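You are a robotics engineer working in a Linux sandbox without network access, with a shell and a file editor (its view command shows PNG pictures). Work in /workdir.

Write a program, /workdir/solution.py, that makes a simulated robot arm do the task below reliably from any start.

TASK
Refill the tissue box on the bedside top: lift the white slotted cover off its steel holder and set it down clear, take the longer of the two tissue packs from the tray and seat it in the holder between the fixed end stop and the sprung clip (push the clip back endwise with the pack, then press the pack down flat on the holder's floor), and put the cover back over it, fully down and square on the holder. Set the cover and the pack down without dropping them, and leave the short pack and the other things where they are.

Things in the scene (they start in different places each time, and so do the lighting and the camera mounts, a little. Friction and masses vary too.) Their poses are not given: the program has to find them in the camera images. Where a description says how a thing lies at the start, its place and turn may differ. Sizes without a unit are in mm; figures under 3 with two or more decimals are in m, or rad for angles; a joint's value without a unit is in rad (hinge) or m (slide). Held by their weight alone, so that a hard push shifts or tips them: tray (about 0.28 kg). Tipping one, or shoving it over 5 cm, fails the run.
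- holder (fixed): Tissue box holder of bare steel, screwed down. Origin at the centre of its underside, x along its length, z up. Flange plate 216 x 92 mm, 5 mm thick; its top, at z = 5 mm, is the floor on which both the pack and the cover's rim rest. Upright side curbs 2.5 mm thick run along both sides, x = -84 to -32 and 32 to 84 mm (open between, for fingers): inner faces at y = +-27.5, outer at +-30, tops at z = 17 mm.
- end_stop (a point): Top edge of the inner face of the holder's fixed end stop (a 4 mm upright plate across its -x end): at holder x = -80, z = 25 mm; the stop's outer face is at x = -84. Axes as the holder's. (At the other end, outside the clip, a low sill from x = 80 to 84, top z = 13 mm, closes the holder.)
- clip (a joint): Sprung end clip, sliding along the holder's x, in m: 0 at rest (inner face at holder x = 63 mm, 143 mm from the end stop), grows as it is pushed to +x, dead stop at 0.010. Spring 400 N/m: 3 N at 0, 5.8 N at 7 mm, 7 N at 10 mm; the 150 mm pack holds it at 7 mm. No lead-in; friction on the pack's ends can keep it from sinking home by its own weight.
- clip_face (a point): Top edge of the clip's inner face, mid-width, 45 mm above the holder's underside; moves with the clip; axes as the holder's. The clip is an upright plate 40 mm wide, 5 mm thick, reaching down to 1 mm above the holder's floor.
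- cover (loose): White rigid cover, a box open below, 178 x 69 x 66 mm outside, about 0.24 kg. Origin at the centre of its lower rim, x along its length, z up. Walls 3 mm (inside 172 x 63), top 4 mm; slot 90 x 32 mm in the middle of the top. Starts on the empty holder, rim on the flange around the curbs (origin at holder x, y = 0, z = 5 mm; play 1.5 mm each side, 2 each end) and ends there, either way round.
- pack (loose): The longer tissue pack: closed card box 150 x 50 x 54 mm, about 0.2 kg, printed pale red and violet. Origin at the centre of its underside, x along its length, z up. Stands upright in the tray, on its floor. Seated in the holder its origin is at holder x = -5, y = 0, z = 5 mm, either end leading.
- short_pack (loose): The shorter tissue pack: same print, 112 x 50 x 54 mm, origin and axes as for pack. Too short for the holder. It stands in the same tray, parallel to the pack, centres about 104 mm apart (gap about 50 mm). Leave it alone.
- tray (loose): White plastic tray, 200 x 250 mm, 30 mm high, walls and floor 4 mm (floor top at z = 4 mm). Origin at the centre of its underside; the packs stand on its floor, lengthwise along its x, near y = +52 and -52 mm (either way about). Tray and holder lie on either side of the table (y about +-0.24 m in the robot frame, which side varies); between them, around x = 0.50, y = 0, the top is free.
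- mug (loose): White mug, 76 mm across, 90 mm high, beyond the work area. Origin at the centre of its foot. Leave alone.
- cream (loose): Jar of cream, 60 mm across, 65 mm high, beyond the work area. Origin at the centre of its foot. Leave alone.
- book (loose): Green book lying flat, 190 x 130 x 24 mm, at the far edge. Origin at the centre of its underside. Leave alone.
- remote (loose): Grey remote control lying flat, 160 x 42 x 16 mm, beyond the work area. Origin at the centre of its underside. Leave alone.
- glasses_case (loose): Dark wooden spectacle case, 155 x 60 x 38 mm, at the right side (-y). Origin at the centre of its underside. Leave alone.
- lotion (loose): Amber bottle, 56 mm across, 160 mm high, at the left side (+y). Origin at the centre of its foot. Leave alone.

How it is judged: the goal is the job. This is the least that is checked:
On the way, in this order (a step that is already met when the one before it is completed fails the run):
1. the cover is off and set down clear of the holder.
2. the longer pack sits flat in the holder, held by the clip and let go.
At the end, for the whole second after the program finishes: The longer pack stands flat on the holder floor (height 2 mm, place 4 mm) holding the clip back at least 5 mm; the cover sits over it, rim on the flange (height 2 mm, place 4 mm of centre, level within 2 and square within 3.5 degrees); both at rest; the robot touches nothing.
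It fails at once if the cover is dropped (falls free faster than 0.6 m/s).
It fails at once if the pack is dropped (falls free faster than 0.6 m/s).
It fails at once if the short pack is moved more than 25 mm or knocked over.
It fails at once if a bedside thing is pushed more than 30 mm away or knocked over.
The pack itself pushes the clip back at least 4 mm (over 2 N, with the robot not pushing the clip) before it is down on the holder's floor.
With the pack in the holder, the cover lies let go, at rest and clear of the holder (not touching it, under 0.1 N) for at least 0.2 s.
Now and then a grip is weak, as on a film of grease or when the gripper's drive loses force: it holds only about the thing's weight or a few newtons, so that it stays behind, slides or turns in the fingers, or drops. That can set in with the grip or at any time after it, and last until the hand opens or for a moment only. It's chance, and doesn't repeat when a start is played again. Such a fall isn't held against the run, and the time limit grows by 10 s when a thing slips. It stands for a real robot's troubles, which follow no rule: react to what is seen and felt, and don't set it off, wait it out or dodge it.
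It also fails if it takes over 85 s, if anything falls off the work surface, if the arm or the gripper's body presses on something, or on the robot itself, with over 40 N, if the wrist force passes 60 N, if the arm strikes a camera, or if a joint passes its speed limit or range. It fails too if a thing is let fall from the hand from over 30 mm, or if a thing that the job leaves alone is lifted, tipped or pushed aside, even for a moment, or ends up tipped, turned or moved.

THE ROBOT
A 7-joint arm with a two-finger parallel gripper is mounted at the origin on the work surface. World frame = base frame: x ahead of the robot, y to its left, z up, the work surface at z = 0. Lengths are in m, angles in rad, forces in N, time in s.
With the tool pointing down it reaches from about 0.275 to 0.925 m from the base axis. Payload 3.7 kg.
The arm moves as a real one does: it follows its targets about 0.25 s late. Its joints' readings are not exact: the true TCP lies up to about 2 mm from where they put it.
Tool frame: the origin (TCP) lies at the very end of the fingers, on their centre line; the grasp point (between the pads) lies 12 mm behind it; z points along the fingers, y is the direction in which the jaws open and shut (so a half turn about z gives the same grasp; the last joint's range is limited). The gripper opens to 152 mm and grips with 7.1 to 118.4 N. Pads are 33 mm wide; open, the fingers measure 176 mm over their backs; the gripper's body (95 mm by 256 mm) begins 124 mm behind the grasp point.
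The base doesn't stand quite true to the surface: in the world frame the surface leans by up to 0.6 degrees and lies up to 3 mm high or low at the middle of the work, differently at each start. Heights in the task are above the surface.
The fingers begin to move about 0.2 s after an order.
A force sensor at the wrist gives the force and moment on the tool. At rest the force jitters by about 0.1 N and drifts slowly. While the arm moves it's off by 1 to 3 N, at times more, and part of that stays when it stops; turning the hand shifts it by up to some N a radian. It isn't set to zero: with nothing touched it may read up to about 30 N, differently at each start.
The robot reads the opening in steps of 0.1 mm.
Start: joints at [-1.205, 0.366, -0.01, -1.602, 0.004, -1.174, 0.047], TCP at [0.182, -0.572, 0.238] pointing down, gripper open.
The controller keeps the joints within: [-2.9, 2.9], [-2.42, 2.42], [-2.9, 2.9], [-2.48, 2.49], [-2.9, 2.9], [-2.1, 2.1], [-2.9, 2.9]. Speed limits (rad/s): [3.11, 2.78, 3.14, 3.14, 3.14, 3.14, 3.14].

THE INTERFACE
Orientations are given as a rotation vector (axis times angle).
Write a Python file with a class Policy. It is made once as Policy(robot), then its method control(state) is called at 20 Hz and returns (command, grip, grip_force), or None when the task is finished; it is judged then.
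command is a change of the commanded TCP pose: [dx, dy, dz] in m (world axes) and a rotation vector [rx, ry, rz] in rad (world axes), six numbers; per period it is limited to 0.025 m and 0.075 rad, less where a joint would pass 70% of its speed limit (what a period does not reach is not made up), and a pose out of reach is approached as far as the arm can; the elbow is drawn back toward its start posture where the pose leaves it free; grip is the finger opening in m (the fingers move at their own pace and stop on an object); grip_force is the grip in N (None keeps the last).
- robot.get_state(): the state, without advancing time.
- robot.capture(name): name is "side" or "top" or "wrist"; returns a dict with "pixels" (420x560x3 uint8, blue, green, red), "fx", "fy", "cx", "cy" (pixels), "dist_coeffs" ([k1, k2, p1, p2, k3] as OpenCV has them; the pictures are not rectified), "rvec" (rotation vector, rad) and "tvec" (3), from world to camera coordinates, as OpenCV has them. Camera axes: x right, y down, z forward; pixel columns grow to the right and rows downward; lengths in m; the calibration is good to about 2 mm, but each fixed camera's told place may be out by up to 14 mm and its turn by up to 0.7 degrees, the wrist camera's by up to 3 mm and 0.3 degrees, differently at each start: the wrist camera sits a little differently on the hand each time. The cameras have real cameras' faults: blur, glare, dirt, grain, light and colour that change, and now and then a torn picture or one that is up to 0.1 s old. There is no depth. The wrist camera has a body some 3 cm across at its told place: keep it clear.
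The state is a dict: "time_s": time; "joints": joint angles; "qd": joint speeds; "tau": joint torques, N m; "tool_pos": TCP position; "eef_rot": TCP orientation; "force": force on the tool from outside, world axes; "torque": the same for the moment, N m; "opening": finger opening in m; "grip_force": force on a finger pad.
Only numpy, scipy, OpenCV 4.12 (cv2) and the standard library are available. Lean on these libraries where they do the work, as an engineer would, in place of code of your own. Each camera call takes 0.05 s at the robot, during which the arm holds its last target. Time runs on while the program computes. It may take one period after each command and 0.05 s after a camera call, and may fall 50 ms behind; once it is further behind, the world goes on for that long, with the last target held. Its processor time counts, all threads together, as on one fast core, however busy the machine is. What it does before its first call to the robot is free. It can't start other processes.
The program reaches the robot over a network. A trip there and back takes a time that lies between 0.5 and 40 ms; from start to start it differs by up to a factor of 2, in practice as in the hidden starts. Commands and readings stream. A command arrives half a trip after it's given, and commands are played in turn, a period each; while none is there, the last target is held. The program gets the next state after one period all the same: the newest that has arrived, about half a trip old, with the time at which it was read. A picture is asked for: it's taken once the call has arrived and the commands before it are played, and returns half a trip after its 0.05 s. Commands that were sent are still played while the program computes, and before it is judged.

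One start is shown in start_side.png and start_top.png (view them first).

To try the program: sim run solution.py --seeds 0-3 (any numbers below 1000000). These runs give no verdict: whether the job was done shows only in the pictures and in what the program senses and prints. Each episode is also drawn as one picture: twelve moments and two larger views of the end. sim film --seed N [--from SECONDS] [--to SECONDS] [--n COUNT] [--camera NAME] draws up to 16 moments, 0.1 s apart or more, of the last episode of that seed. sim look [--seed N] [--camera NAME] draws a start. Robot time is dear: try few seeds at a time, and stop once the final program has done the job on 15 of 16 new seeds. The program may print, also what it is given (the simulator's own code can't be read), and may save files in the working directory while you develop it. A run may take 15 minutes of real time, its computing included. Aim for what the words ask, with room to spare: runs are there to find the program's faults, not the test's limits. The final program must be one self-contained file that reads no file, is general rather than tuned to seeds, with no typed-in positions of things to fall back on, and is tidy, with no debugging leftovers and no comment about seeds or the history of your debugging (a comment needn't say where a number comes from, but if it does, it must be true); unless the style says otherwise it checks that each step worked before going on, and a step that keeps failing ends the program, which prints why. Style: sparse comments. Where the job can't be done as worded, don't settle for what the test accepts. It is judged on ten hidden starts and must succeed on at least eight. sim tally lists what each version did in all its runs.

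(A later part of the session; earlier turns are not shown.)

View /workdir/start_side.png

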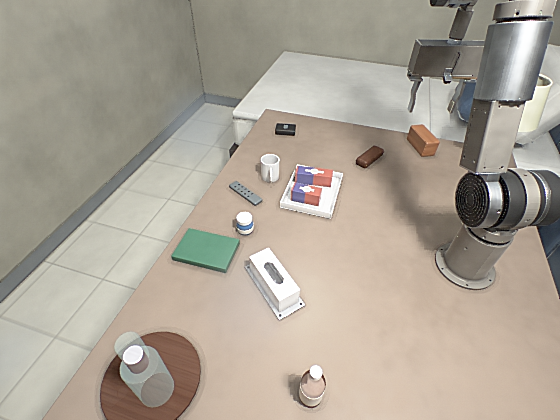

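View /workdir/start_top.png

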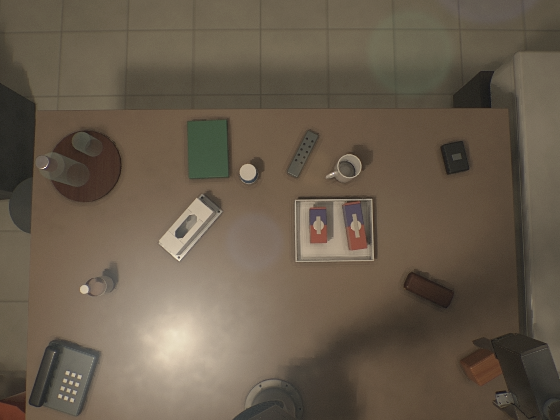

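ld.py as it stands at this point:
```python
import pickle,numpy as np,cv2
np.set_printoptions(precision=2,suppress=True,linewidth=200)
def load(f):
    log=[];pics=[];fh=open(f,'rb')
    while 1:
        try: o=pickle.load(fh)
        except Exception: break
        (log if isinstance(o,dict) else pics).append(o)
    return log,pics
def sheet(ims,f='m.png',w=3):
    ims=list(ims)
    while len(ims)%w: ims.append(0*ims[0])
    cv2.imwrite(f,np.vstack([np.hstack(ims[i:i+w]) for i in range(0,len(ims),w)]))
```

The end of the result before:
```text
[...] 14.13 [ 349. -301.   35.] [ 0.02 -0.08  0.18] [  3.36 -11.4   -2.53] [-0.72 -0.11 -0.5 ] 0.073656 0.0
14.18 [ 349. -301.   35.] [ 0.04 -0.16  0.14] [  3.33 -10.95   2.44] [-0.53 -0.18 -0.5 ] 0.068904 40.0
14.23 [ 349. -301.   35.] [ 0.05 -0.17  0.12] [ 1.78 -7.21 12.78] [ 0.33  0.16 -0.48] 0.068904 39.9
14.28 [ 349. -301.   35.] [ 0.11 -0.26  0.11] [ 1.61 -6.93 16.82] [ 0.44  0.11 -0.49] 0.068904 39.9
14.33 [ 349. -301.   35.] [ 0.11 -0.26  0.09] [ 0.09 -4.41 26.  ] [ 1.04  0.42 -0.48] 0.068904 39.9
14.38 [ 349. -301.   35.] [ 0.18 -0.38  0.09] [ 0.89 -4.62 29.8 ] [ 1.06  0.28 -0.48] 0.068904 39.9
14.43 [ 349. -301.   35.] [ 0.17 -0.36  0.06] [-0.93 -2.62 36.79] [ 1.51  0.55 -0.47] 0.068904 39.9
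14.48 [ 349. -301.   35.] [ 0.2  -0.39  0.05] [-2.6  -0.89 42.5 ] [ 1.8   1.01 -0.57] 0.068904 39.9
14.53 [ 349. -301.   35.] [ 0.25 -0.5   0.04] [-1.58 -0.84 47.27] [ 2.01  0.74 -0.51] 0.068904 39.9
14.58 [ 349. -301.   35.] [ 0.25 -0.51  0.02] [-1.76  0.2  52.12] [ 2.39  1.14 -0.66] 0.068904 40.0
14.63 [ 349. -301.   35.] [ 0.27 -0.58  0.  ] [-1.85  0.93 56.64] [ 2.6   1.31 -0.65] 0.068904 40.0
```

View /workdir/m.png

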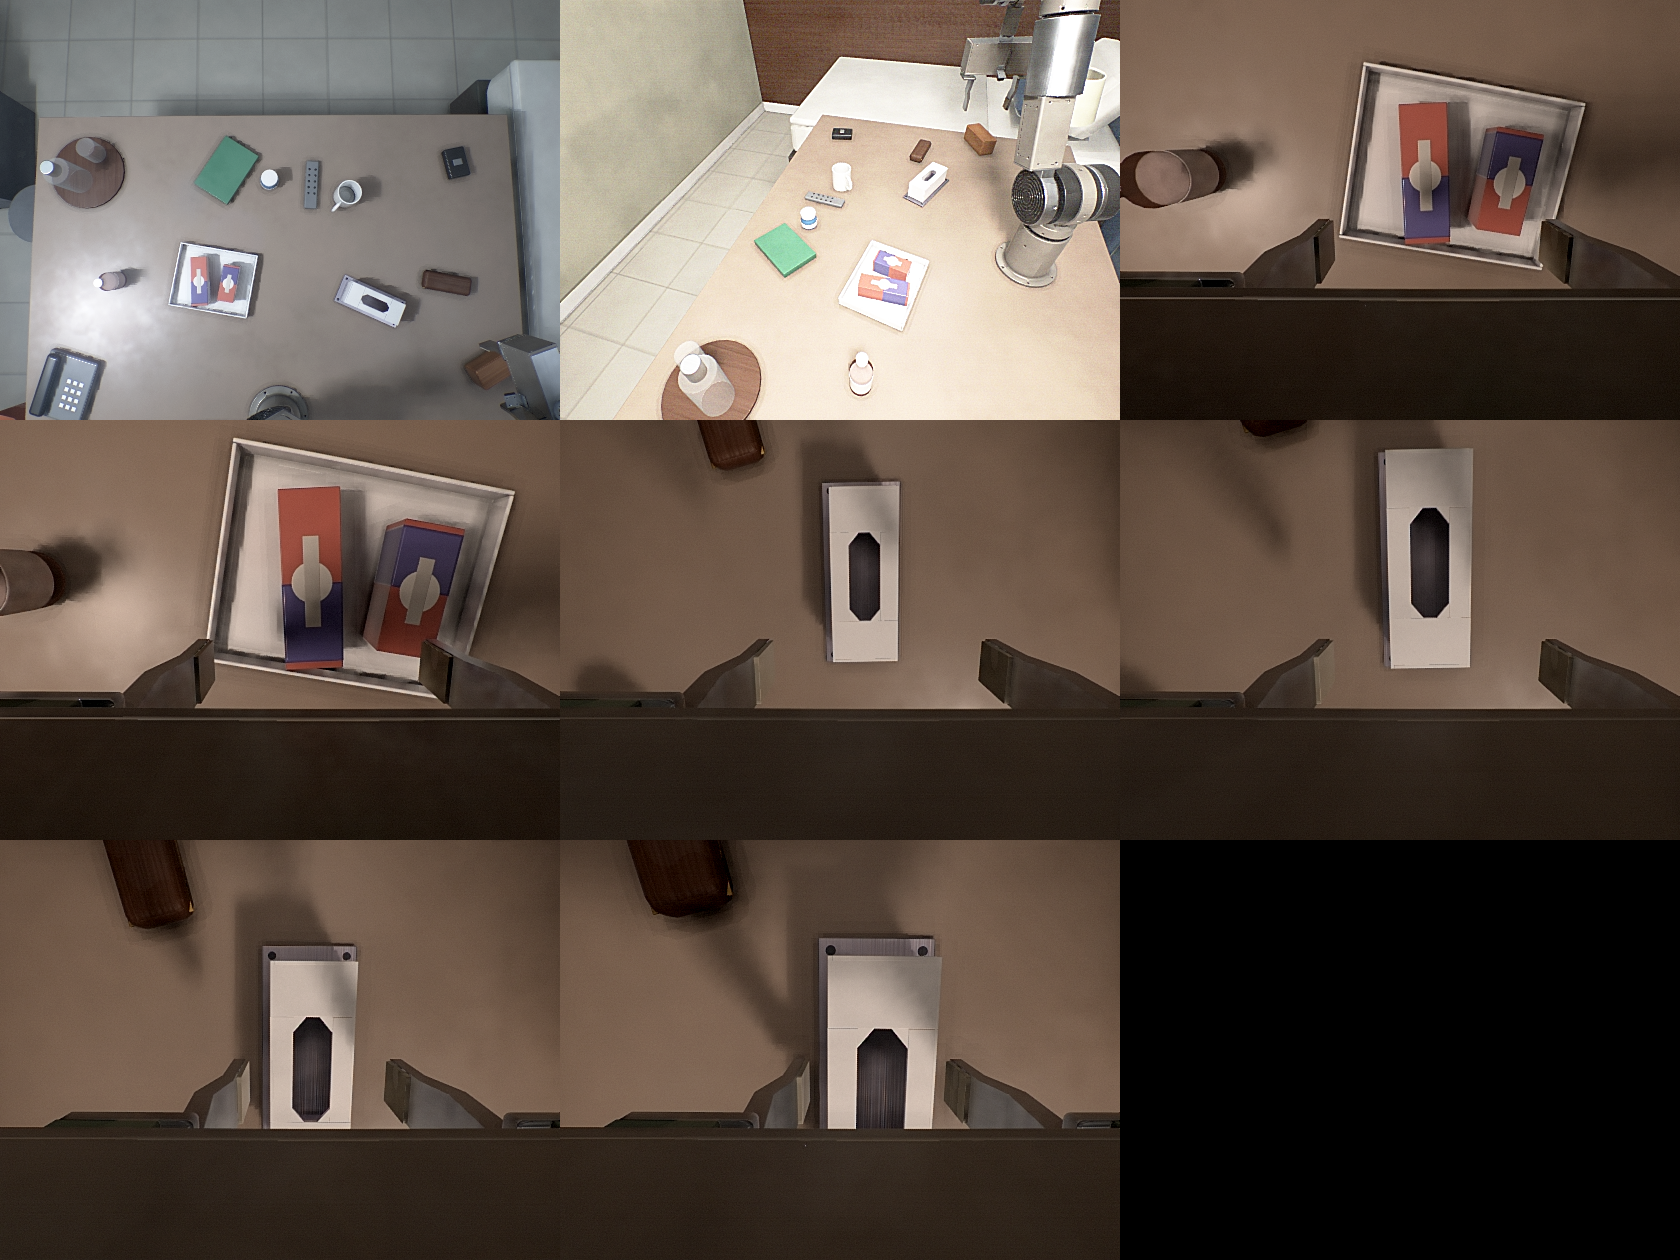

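```bash
cd /workdir; python3 -c "
from ld import *
from scipy.spatial.transform import Rotation as R
import glob
log,pics=load(glob.glob('d/v0*')[0])
q0=log[-1]['joints']
np.set_printoptions(precision=1)
for l in log[-90:]: print('%.2f'%l['time_s'],(l['tool_pos']-l['cmd'])*1e3,(R.from_rotvec(l['eef_rot'])*R.from_rotvec(l['cr']).inv()).as_rotvec()*1e3,(l['joints']-q0)*1e3,l['tau'])
print(q0.tolist())
for l in log[85:125]: print('%.2f'%l['time_s'],l['cmd']*1e3,(l['tool_pos']-l['cmd'])*1e3,(R.from_rotvec(l['eef_rot'])*R.from_rotvec(l['cr']).inv()).as_rotvec()*1e3)
for t,n,c,st in pics[2:]:
  Rc=R.from_rotvec(c['rvec']).as_matrix();Rt=R.from_rotvec(st['eef_rot']).as_matrix(); print(Rt.T@(-Rc.T@c['tvec']-st['tool_pos'])*1e3)
"
```

```text
9.80 [ 0.3  1.5 -0.6] [ 2.6  0.6 -1.7] [ 358.7 -182.7 -262.9  151.5   13.7 -352.4  140.8] [-18.2 -37.9   7.1  29.2  -5.2  -2.4   0.8]
9.85 [0.2 0.6 0.8] [ 1.9  2.  -1.5] [ 354.3 -182.7 -257.6  151.5   10.5 -352.4  143.1] [-18.2 -50.5   7.3  27.5  -5.2  -2.3   0.7]
9.99 [ 0.2 -1.6  5.3] [ 0.4  4.7 -0.7] [ 342.5 -183.2 -243.3  151.5    2.8 -352.4  148.9] [-16.5 -79.8   6.   20.7  -5.2  -1.9   0.8]
10.04 [-0.1 -3.4 13.4] [-0.1  4.2 -0.3] [ 339.1 -184.5 -239.1  151.5    0.7 -352.4  150.4] [-16.3 -75.7   5.4  18.1  -5.2  -1.9   0.9]
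10.09 [-0.6 -5.6 23.8] [-0.7  2.9 -0.2] [ 336.3 -186.4 -235.8  151.5   -0.9 -352.4  151.6] [-17.6 -69.9   6.6  13.8  -5.2  -1.3   0.8]
10.14 [-1.2 -7.8 35.1] [-1.1  1.8 -0.1] [ 333.8 -188.1 -232.7  151.5   -2.1 -352.4  152.8] [-18.4 -61.7   8.2   5.1  -5.1   0.8   0.8]
10.19 [-2.  -9.6 45.7] [-0.7  1.4 -0.1] [ 331.2 -188.8 -229.1  150.4   -2.8 -351.5  153.8] [-18.8 -51.9   9.3   0.2  -5.    3.3   0.7]
10.24 [ -2.5 -11.1  53.4] [-1.4 -0.8  0.1] [ 328.3 -188.8 -224.6  145.5   -2.8 -343.9  154.6] [-18.7 -14.1   9.4   1.1  -4.1   3.2   0.8]
10.29 [ -2.6 -12.2  57.8] [-3.5 -4.6  1. ] [ 325.2 -188.5 -219.1  137.3   -2.8 -330.6  155.2] [-18.8  29.2   9.6   1.4  -2.2   3.1   0.8]
10.34 [ -2.5 -12.7  57.6] [-6.  -6.9  2.6] [ 322.1 -185.4 -213.   127.2   -2.8 -313.8  155.5] [-18.8  36.6   9.8   2.6   0.6   3.1   0.7]
10.39 [ -2.4 -12.4  52.4] [-8.2 -6.7  4.8] [ 318.8 -178.7 -206.2  116.2   -2.8 -294.9  155.5] [-18.8  27.9   9.5   3.    3.8   3.1   0.8]
10.44 [ -1.8 -11.1  44.1] [-9.  -6.   5.9] [ 315.4 -169.3 -199.   104.9   -0.4 -274.5  155.5] [-18.4  14.9   8.9   3.6   3.4   3.    0.7]
10.49 [-1.1 -9.3 35.5] [-8.5 -5.1  6.1] [ 312.  -158.9 -191.5   93.9    3.7 -254.2  155.5] [-18.4   1.2   7.7   4.4   3.2   2.8   0.7]
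10.54 [-0.6 -7.5 27.4] [-7.8 -3.7  6.4] [ 308.6 -148.7 -184.3   83.9    7.3 -235.7  155.5] [-18.2 -11.4   6.4   5.2   3.    2.6   0.6]
10.59 [-0.3 -6.  20.6] [-7.2 -2.3  6.8] [ 305.4 -140.2 -177.7   75.5   10.1 -220.3  155.5] [-18.  -15.9   5.7   5.5   3.2   2.5   0.8]
10.64 [-0.  -4.6 15.2] [-6.1 -1.7  6.3] [ 302.2 -133.5 -171.9   68.9   13.  -208.   155.8] [-18.  -15.2   5.6   5.2   3.    2.5   0.8]
10.69 [ 0.2 -3.5 11.1] [-5.2 -1.4  4.9] [ 299.2 -128.6 -166.9   63.8   15.1 -198.7  157. ] [-18.  -14.4   5.7   5.    3.    2.4   0.7]
10.74 [ 0.3 -2.8  8.2] [-4.4 -1.   3.9] [ 296.4 -125.2 -162.5   59.9   16.3 -192.   158.1] [-18.  -12.5   6.    4.7   3.1   2.5   0.8]
10.79 [ 0.3 -2.3  6.1] [-3.8 -0.8  3. ] [ 293.6 -123.1 -158.6   57.    16.7 -187.2  159.4] [-17.9 -10.    6.1   4.3   3.    2.4   0.7]
10.84 [ 0.3 -1.8  4.6] [-3.3 -0.7  2.2] [ 290.9 -121.9 -155.    54.8   16.7 -183.8  160.8] [-18.   -7.9   6.4   4.    2.8   2.5   0.8]
10.89 [ 0.4 -1.4  3.6] [-2.7 -0.9  1.2] [ 288.3 -121.3 -151.6   53.1   16.8 -181.4  162.2] [-18.   -6.2   6.5   3.8   2.1   2.6   0.7]
10.94 [1.2 0.6 3.1] [-2.  -1.2 -0.5] [ 285.8 -121.1 -148.2   51.7   16.8 -179.6  163.7] [-18.   -4.8   6.6   3.7   1.2   2.4   0.8]
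11.09 [3.4 6.7 2.2] [ 0.8 -1.5 -5.3] [ 278.6 -121.  -138.9   48.7   16.7 -176.8  168.1] [-17.  -10.6   5.8   3.6  -3.    2.5   0.7]
11.14 [ 6.5 14.5  2.9] [ 1.6 -1.5 -9. ] [ 276.6 -121.1 -136.4   48.    16.7 -176.3  169.2] [-17.1 -12.    5.6   3.5  -4.5   2.4   0.7]
11.19 [10.4 24.   4. ] [  2.3  -1.5 -13. ] [ 275.  -121.1 -134.5   47.5   16.8 -175.9  169.8] [-20.5 -12.8   6.    3.6  -6.1   2.4   0.8]
11.24 [14.3 33.8  5.4] [  1.7  -0.9 -16.5] [ 272.5 -121.1 -132.6   47.1   14.9 -175.5  169.8] [-26.   -9.9   5.9   3.7  -5.1   2.7   0.1]
11.29 [18.  42.5  6.9] [  1.1  -0.8 -20.6] [ 267.7 -121.1 -130.6   47.    13.2 -175.   168.1] [-31.1  -0.6   5.7   4.5  -5.2   2.6  -0.9]
11.34 [20.6 49.   8.1] [  0.6  -1.1 -20.7] [ 259.3 -120.9 -128.5   47.1   12.1 -174.   158.9] [-34.8   9.3   5.4   7.2  -5.2   2.5  -0.9]
11.39 [21.4 52.1  8.5] [  0.5  -0.7 -20.2] [ 246.6 -119.5 -126.3   47.    11.5 -172.8  145.3] [-36.   11.3   5.4  12.2  -5.1   2.5  -0.9]
11.44 [19.9 51.3  7.9] [  1.1   0.6 -19.3] [ 229.8 -116.8 -124.1   47.1   11.4 -171.5  128. ] [-33.3   8.4   5.7  18.3  -4.9   2.5  -0.9]
11.49 [16.1 46.3  6.3] [  2.    2.9 -17.4] [ 209.8 -113.  -121.8   47.1   11.3 -170.   107.7] [-30.    5.2   6.1  25.5  -4.4   2.4  -0.8]
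11.54 [10.9 39.3  4.2] [  3.4   5.9 -15.1] [ 188.  -108.5 -119.4   47.1   11.3 -168.6   85.9] [-24.7   0.8   6.6  31.6  -4.    2.5  -0.9]
11.59 [ 6.3 31.7  2.5] [  4.3   7.9 -13.2] [ 165.9 -103.7 -116.9   48.7   11.3 -167.6   64.4] [-18.7  -4.4   7.2  30.7  -3.6   2.7  -0.8]
11.64 [ 2.8 24.2  1.2] [  4.4   8.5 -11.9] [ 145.4  -99.2 -114.3   51.4   11.3 -166.3   45.2] [-12.8  -9.5   7.5  28.8  -3.6   2.4  -0.8]
11.69 [ 0.1 17.9  0.1] [  4.4   8.6 -11.2] [ 127.8  -95.5 -111.6   54.    11.3 -165.1   29.6] [ -9.2 -12.8   7.7  28.5  -3.7   2.4  -0.8]
11.74 [-1.8 13.  -0.6] [  4.5   8.3 -10.4] [ 113.9  -92.8 -109.    56.4   11.3 -164.4   17.7] [ -8.7 -13.4   7.8  29.5  -4.3   2.4  -0.9]
11.79 [-2.3  9.3 -0.7] [ 4.1  7.  -9.3] [ 103.5  -91.1 -106.2   59.    11.3 -163.9    9.1] [-10.1 -12.2   7.5  28.8  -5.    2.4  -0.8]
11.84 [-2.   6.6 -0.6] [ 3.5  5.1 -8.2] [  96.   -90.4 -103.3   61.4   11.2 -163.4    3.5] [-12.2 -10.1   7.1  28.2  -5.5   2.4  -0.8]
11.89 [-1.7  4.4 -0.3] [ 2.1  4.  -5.7] [  90.6  -90.2 -100.5   63.2    9.3 -163.    -0.2] [-14.   -8.5   6.8  28.1  -4.8   2.4  -0.8]
11.94 [-1.3  3.  -0. ] [ 1.3  3.1 -4. ] [  86.6  -90.2  -97.8   64.5    7.9 -162.7   -2.3] [-15.4 -11.    6.7  28.   -5.    2.3  -0.8]
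11.99 [-0.9  2.1  0. ] [ 0.8  2.6 -2.6] [  83.5  -90.2  -95.2   65.2    6.5 -162.5   -3.3] [-16.5 -14.1   6.5  28.3  -5.    2.4  -0.8]
12.04 [-0.7  1.6  0.4] [ 0.5  2.4 -1.5] [  80.9  -90.2  -92.7   65.6    5.2 -162.2   -3.6] [-17.1 -17.6   6.4  28.4  -5.    2.5  -0.8]
12.19 [-0.3  0.7  1.3] [0.3 2.8 1.5] [  74.7  -90.2  -85.8   65.8    1.3 -161.7   -3.6] [-17.  -31.2   5.9  27.9  -5.    2.5  -0.1]
12.24 [-0.2  0.5  3.1] [0.2 2.9 2.4] [  73.1  -90.2  -84.    65.8    0.3 -161.6   -3.6] [-16.9 -35.3   5.5  27.8  -5.    2.5   0.3]
12.29 [-0.1  0.3  5.7] [0.1 3.  3. ] [  71.7  -90.2  -82.6   65.8   -0.6 -161.4   -3.6] [-17.8 -39.1   6.1  27.   -5.    2.4   0.6]
12.34 [-0.  0.  9.] [-0.1  2.8  3.1] [  70.4  -90.2  -81.2   65.8   -1.3 -161.    -3.3] [-18.3 -40.3   6.7  25.3  -5.    2.6   0.8]
12.39 [ 0.4 -0.4 12.8] [-0.7  2.1  2.4] [  69.   -90.2  -79.7   65.8   -2.  -159.9   -2.1] [-18.7 -37.1   7.   22.4  -5.    2.7   0.8]
12.44 [ 1.1 -1.  17. ] [-1.8  0.5  2. ] [  67.2  -90.2  -77.8   65.8   -2.5 -157.8   -1.4] [-18.8 -27.8   7.   17.8  -4.9   2.7   0.7]
12.49 [ 2.3 -1.9 21.5] [-3.5 -2.   1.9] [  65.3  -90.2  -75.6   65.8   -2.7 -154.6   -0.9] [-18.9 -11.2   7.1  11.2  -5.    2.8   0.8]
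12.54 [ 3.9 -3.1 26.3] [-5.9 -5.7  1.8] [  63.   -90.1  -73.2   65.8   -2.7 -149.9   -0.7] [-19.    8.    7.2   2.4  -4.8   2.8   0.8]
12.59 [ 5.5 -4.4 30.4] [-8.3 -8.9  1.8] [  60.6  -88.8  -70.5   65.    -2.7 -143.6   -0.7] [-19.2  13.8   7.1  -1.4  -4.2   2.5   0.7]
12.64 [ 5.4 -4.6 32.8] [-9.  -9.1  1.6] [  57.9  -85.5  -67.5   61.7   -2.7 -136.2   -0.7] [-19.2  12.5   7.3  -0.1  -3.5   2.7   0.4]
12.69 [ 4.4 -4.1 33.8] [-8.3 -7.2  1.3] [  54.9  -80.4  -64.3   56.8   -2.7 -128.    -0.7] [-19.1   8.6   7.2   1.4  -2.3   2.7   0.1]
12.74 [ 3.1 -3.6 33.9] [-7.4 -4.5  0.9] [  51.8  -74.   -61.    51.3   -2.7 -118.7   -0.7] [-18.9   4.4   7.1   2.   -0.7   2.9  -0.6]
12.79 [ 1.9 -3.3 33.2] [-6.7 -2.   1.4] [  48.6  -66.9  -57.5   45.9   -2.7 -108.4   -1.7] [-18.7   1.    7.1   2.    1.2   2.9  -0.7]
12.84 [ 0.9 -3.2 31.9] [-6.4  0.3  3.1] [ 45.3 -59.3 -53.9  40.7  -2.7 -97.4  -3.7] [-18.5  -1.9   7.    1.9   3.6   2.8  -0.8]
12.89 [ 0.4 -2.9 30.1] [-5.8  1.6  3.7] [ 41.9 -51.5 -50.3  35.7  -1.3 -86.   -5.7] [-18.   -3.9   7.1   1.6   3.5   2.8  -0.8]
12.94 [ 0.2 -2.3 27.6] [-4.5  1.9  2.8] [ 38.6 -43.8 -46.6  30.9   1.9 -74.5  -7.5] [-18.1  -5.8   6.7   1.5   3.4   2.7  -0.7]
12.99 [ 0.1 -1.8 24.6] [-3.5  2.   2.2] [ 35.3 -36.3 -43.   26.3   4.7 -63.2  -9.4] [-18.1  -7.7   6.5   1.6   3.3   2.7  -0.8]
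13.04 [-0.  -1.5 21.1] [-2.8  2.1  1.7] [ 32.2 -29.1 -39.5  22.1   7.2 -52.3 -11. ] [-17.9  -9.5   6.2   1.4   3.3   2.7  -0.8]
13.09 [-0.1 -1.2 17.2] [-2.2  2.2  1.3] [ 29.2 -22.5 -36.1  18.3   9.3 -42.2 -12.5] [-17.7 -11.5   6.    1.3   3.3   2.6  -0.8]
13.14 [-0.1 -1.  13.4] [-1.8  2.1  1. ] [ 26.4 -16.5 -32.9  14.9  11.1 -33.  -13.8] [-17.4 -13.3   5.9   1.4   3.3   2.5  -0.8]
13.19 [-0.2 -0.8 10. ] [-1.5  2.1  0.7] [ 23.9 -11.3 -30.   11.9  12.5 -24.9 -14.7] [-17.1 -15.2   5.7   1.3   3.4   2.5  -0.8]
13.24 [-0.2 -0.7  7.3] [-1.3  2.1  0.6] [ 21.7  -7.1 -27.4   9.5  13.4 -18.3 -15.4] [-17.  -16.8   5.6   1.2   3.2   2.4  -0.8]
13.29 [-0.2 -0.6  5.2] [-1.2  2.   0.4] [ 19.7  -4.  -25.2   7.5  14.  -13.1 -15.7] [-17.  -17.4   5.4   1.2   3.3   2.5  -0.7]
13.34 [-0.2 -0.6  3.7] [-1.1  1.8  0.3] [ 18.1  -1.8 -23.3   6.   14.2  -9.2 -15.7] [-17.  -16.5   5.5   1.    3.2   2.4  -0.8]
13.39 [-0.1 -0.6  2.7] [-1.2  1.4  0.3] [ 16.8  -0.6 -21.6   4.9  14.2  -6.5 -15.7] [-17.2 -14.7   5.7   0.9   3.2   2.5  -0.5]
13.44 [ 0.  -0.5  2.1] [-1.2  0.9  0.4] [ 15.6   0.1 -20.1   4.1  14.2  -4.5 -15.7] [-17.2 -12.5   5.5   0.8   2.8   2.4  -0.3]
13.49 [ 0.2 -0.5  1.8] [-1.2  0.4  0.5] [ 14.6   0.3 -18.8   3.5  14.2  -3.1 -15.7] [-17.5 -11.1   5.7   0.7   2.2   2.5  -0.2]
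13.54 [ 0.4 -0.4  1.5] [-1.  -0.1  0.7] [ 13.7   0.3 -17.6   3.   14.2  -2.1 -15.7] [-17.6 -10.3   5.7   0.6   1.5   2.5   0.2]
13.59 [ 0.5 -0.2  1.3] [-0.8 -0.5  0.8] [ 12.8   0.3 -16.5   2.5  14.2  -1.4 -15.7] [-17.7 -10.7   5.8   0.5   0.6   2.5   0.6]
13.64 [ 0.6 -0.1  1.2] [-0.5 -0.8  0.3] [ 11.9   0.3 -15.3   2.2  14.2  -1.  -15.1] [-17.7 -11.4   5.8   0.5  -0.4   2.5   0.7]
13.78 [0.8 0.4 0.7] [ 0.6 -1.3 -2.6] [  9.7   0.3 -12.4   1.2  14.2  -0.1 -11.9] [-17.4 -13.9   5.6   0.6  -3.8   2.4   0.8]
13.83 [0.8 0.6 0.6] [ 0.9 -1.4 -3.3] [  9.    0.3 -11.5   1.   14.2   0.  -11. ] [-17.2 -14.6   5.5   0.7  -5.    2.5   0.7]
13.88 [0.8 0.6 0.5] [ 1.  -1.3 -3.6] [  8.5   0.3 -10.9   0.8  13.8   0.1 -10.3] [-17.7 -15.7   5.5   0.5  -5.2   2.6   0.8]
13.93 [0.5 0.3 0.5] [ 0.5 -0.6 -2.6] [  8.    0.3 -10.2   0.7  11.8   0.3  -9.7] [-17.8 -17.2   5.8   0.5  -4.8   2.5   0.8]
13.98 [0.4 0.1 0.4] [ 0.2 -0.1 -2. ] [ 7.4  0.3 -9.6  0.5 10.3  0.4 -9. ] [-17.8 -19.    6.    0.5  -4.9   2.5   0.8]
14.03 [0.2 0.  0.4] [-0.   0.3 -1.6] [ 6.9  0.3 -8.9  0.3  9.1  0.5 -8.3] [-17.8 -21.1   5.9   0.5  -4.9   2.4   0.9]
14.08 [ 0.1 -0.   0.3] [-0.1  0.7 -1.3] [ 6.3  0.3 -8.1  0.1  7.9  0.6 -7.6] [-17.7 -23.4   5.9   0.4  -4.8   2.5   0.8]
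14.13 [ 0.  -0.1  0.2] [-0.2  1.  -1. ] [ 5.6  0.3 -7.3 -0.1  6.9  0.6 -6.9] [-17.8 -26.1   5.9   0.5  -4.9   2.5   0.7]
14.18 [ 0.  -0.2  0.1] [-0.3  1.1 -0.5] [ 5.   0.3 -6.4 -0.2  5.9  0.8 -6.5] [-18.  -29.    5.9  -0.3  -4.9   2.5   0.9]
14.23 [ 0.  -0.2  0.1] [-0.2  1.4 -0.7] [ 4.4  0.3 -5.6 -0.2  5.2  0.6 -5.6] [-18.5 -31.2   6.   -1.   -5.    2.4   0.8]
14.28 [ 0.1 -0.3  0.1] [-0.3  1.5 -0.6] [ 3.8  0.2 -4.8 -0.1  4.4  0.6 -4.9] [-18.6 -32.5   6.4  -1.4  -4.9   2.5   0.8]
14.33 [ 0.1 -0.3  0.1] [-0.2  1.6 -0.7] [ 3.3  0.2 -4.1 -0.1  3.8  0.4 -4.3] [-19.  -33.8   6.7  -1.9  -5.    2.5   0.7]
14.38 [ 0.2 -0.4  0.1] [-0.3  1.7 -0.6] [ 2.7  0.2 -3.4 -0.1  3.1  0.4 -3.6] [-19.2 -35.2   6.9  -2.3  -4.8   2.6   0.8]
14.43 [ 0.2 -0.4  0.1] [-0.1  1.8 -0.6] [ 2.2  0.1 -2.7 -0.1  2.5  0.3 -3. ] [-19.5 -36.5   7.1  -2.8  -5.    2.7   0.8]
14.48 [ 0.2 -0.4  0.1] [-0.1  2.  -0.8] [ 1.7  0.1 -2.  -0.1  1.9  0.2 -2.3] [-19.9 -37.7   7.5  -3.2  -5.    2.7   0.7]
14.53 [ 0.2 -0.5  0. ] [-0.2  2.  -0.8] [ 1.1  0.1 -1.4 -0.   1.2  0.2 -1.6] [-19.9 -38.9   7.6  -3.7  -5.    2.8   0.7]
14.58 [ 0.3 -0.5  0. ] [-0.1  2.2 -1.2] [ 0.6  0.  -0.7 -0.   0.6  0.  -0.6] [-20.  -40.2   8.   -4.2  -5.    2.9   0.6]
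14.63 [ 0.3 -0.6  0. ] [-0.1  2.3 -1.3] [0. 0. 0. 0. 0. 0. 0.] [-20.1 -41.3   8.1  -4.6  -5.    2.9   0.6]
[-0.5194850625121668, 0.44315207854048305, -0.1603845656890165, -2.1057471703121764, 0.11850270340012131, -0.6027042776579936, 1.2197743639733938]
4.42 [393.7 188.8 184.3] [ 11.9 -77.3  10.3] [  4.   -8.8 -87.1]
4.47 [392.6 197.5 183.5] [ 10.6 -73.2  10.4] [  5.3  -9.  -84. ]
4.52 [391.5 205.6 182.9] [  8.7 -69.    9.8] [  6.2  -7.6 -80.7]
4.57 [390.6 212.9 182.3] [  6.7 -65.5   8.7] [  5.   -5.6 -76. ]
4.62 [389.8 219.4 181.8] [  4.3 -61.9   7.3] [  3.6  -2.9 -71. ]
4.67 [389.  225.  181.3] [  2.3 -58.    6.1] [  2.4  -0.6 -66.1]
4.72 [388.4 229.9 180.9] [  1.3 -53.3   5.5] [  2.    0.1 -60.8]
4.77 [387.9 233.9 180.6] [  0.7 -48.3   5.1] [  2.    0.  -55.4]
4.82 [387.5 237.  180.3] [  0.  -43.    4.7] [  2.1   0.  -49.8]
4.87 [387.2 239.2 180.1] [ -0.8 -37.6   4.2] [  2.    0.1 -44. ]
4.92 [387.1 240.6 180. ] [ -1.7 -31.8   3.8] [  2.1   0.2 -37.3]
4.97 [387. 241. 180.] [ -2.7 -25.4   3.3] [  2.1   0.3 -29.7]
5.02 [387. 241. 180.] [ -3.1 -19.2   3. ] [  1.8  -0.2 -20.9]
5.07 [387. 241. 180.] [ -3.  -13.3   2.7] [  2.   -0.9 -13. ]
5.12 [387. 241. 180.] [-2.6 -8.8  2.4] [ 2.2 -1.3 -7.6]
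5.17 [387. 241. 180.] [-2.1 -5.8  1.9] [ 1.9 -1.2 -4.4]
5.22 [387. 241. 180.] [-1.7 -4.   1.4] [ 1.4 -0.9 -2.7]
5.27 [387. 241. 180.] [-1.4 -2.9  1.1] [ 1.  -0.8 -1.9]
5.32 [387. 241. 180.] [-1.  -2.2  0.9] [ 0.7 -0.7 -1.7]
5.37 [387. 241. 180.] [-0.7 -1.8  0.7] [ 0.4 -0.9 -1.7]
5.42 [387. 241. 180.] [-0.3 -1.6  0.7] [ 0.1 -1.3 -2.1]
5.47 [387. 241. 180.] [-0.  -1.4  0.7] [-0.2 -1.8 -2.5]
5.52 [386.5 241.  178. ] [ 0.8 -1.4  2.7] [-0.6 -2.3 -3.1]
5.66 [385.1 241.  172.4] [ 2.9 -1.5  8.5] [-1.8 -3.6 -0.5]
5.71 [382.9 241.  163.5] [ 5.3 -1.6 17.4] [-2.2 -4.   0.2]
5.76 [380.1 241.  152.4] [ 8.2 -1.7 28.5] [-2.7 -4.2  0.8]
5.81 [377. 241. 140.] [11.  -1.9 40.4] [-3.3 -3.8  1.3]
5.86 [373.9 241.  127.6] [15.  -0.9 52. ] [-1.8 -6.   1.6]
5.91 [371.1 241.  116.5] [19.7  1.3 61.4] [  2.2 -10.7   2.5]
5.96 [368.9 241.  107.6] [22.1  2.9 65.6] [  5.2 -13.3   3.8]
6.01 [367.5 241.  102. ] [21.5  3.4 63.9] [  6.3 -12.5   2.6]
6.06 [367. 241. 100.] [19.1  3.8 56.7] [  7.1 -10.7   1.3]
6.11 [367. 241. 100.] [16.   4.2 46.7] [ 8.  -8.6 -0.3]
6.16 [367. 241. 100.] [12.8  4.6 36.7] [ 8.8 -6.3 -1.8]
6.21 [367. 241. 100.] [ 9.8  4.8 27.4] [ 9.  -3.9 -3. ]
6.26 [367. 241. 100.] [ 7.5  4.5 19.8] [ 7.9 -2.6 -2.6]
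6.31 [367. 241. 100.] [ 5.7  4.2 14. ] [ 7.1 -1.7 -2.4]
6.36 [367. 241. 100.] [4.5 3.6 9.9] [ 5.9 -1.6 -1.9]
6.41 [367. 241. 100.] [3.4 2.9 7. ] [ 4.7 -1.6 -1.5]
6.46 [367. 241. 100.] [2.6 2.2 5.2] [ 3.8 -1.8 -1.3]
[  74.2  -21.1 -242.4]
[  73.9  -20.9 -242. ]
[  74.2  -21.5 -242.2]
[  73.9  -20.9 -241.8]
[  74.2  -21.3 -242.3]
[  74.   -20.9 -242.2]
```

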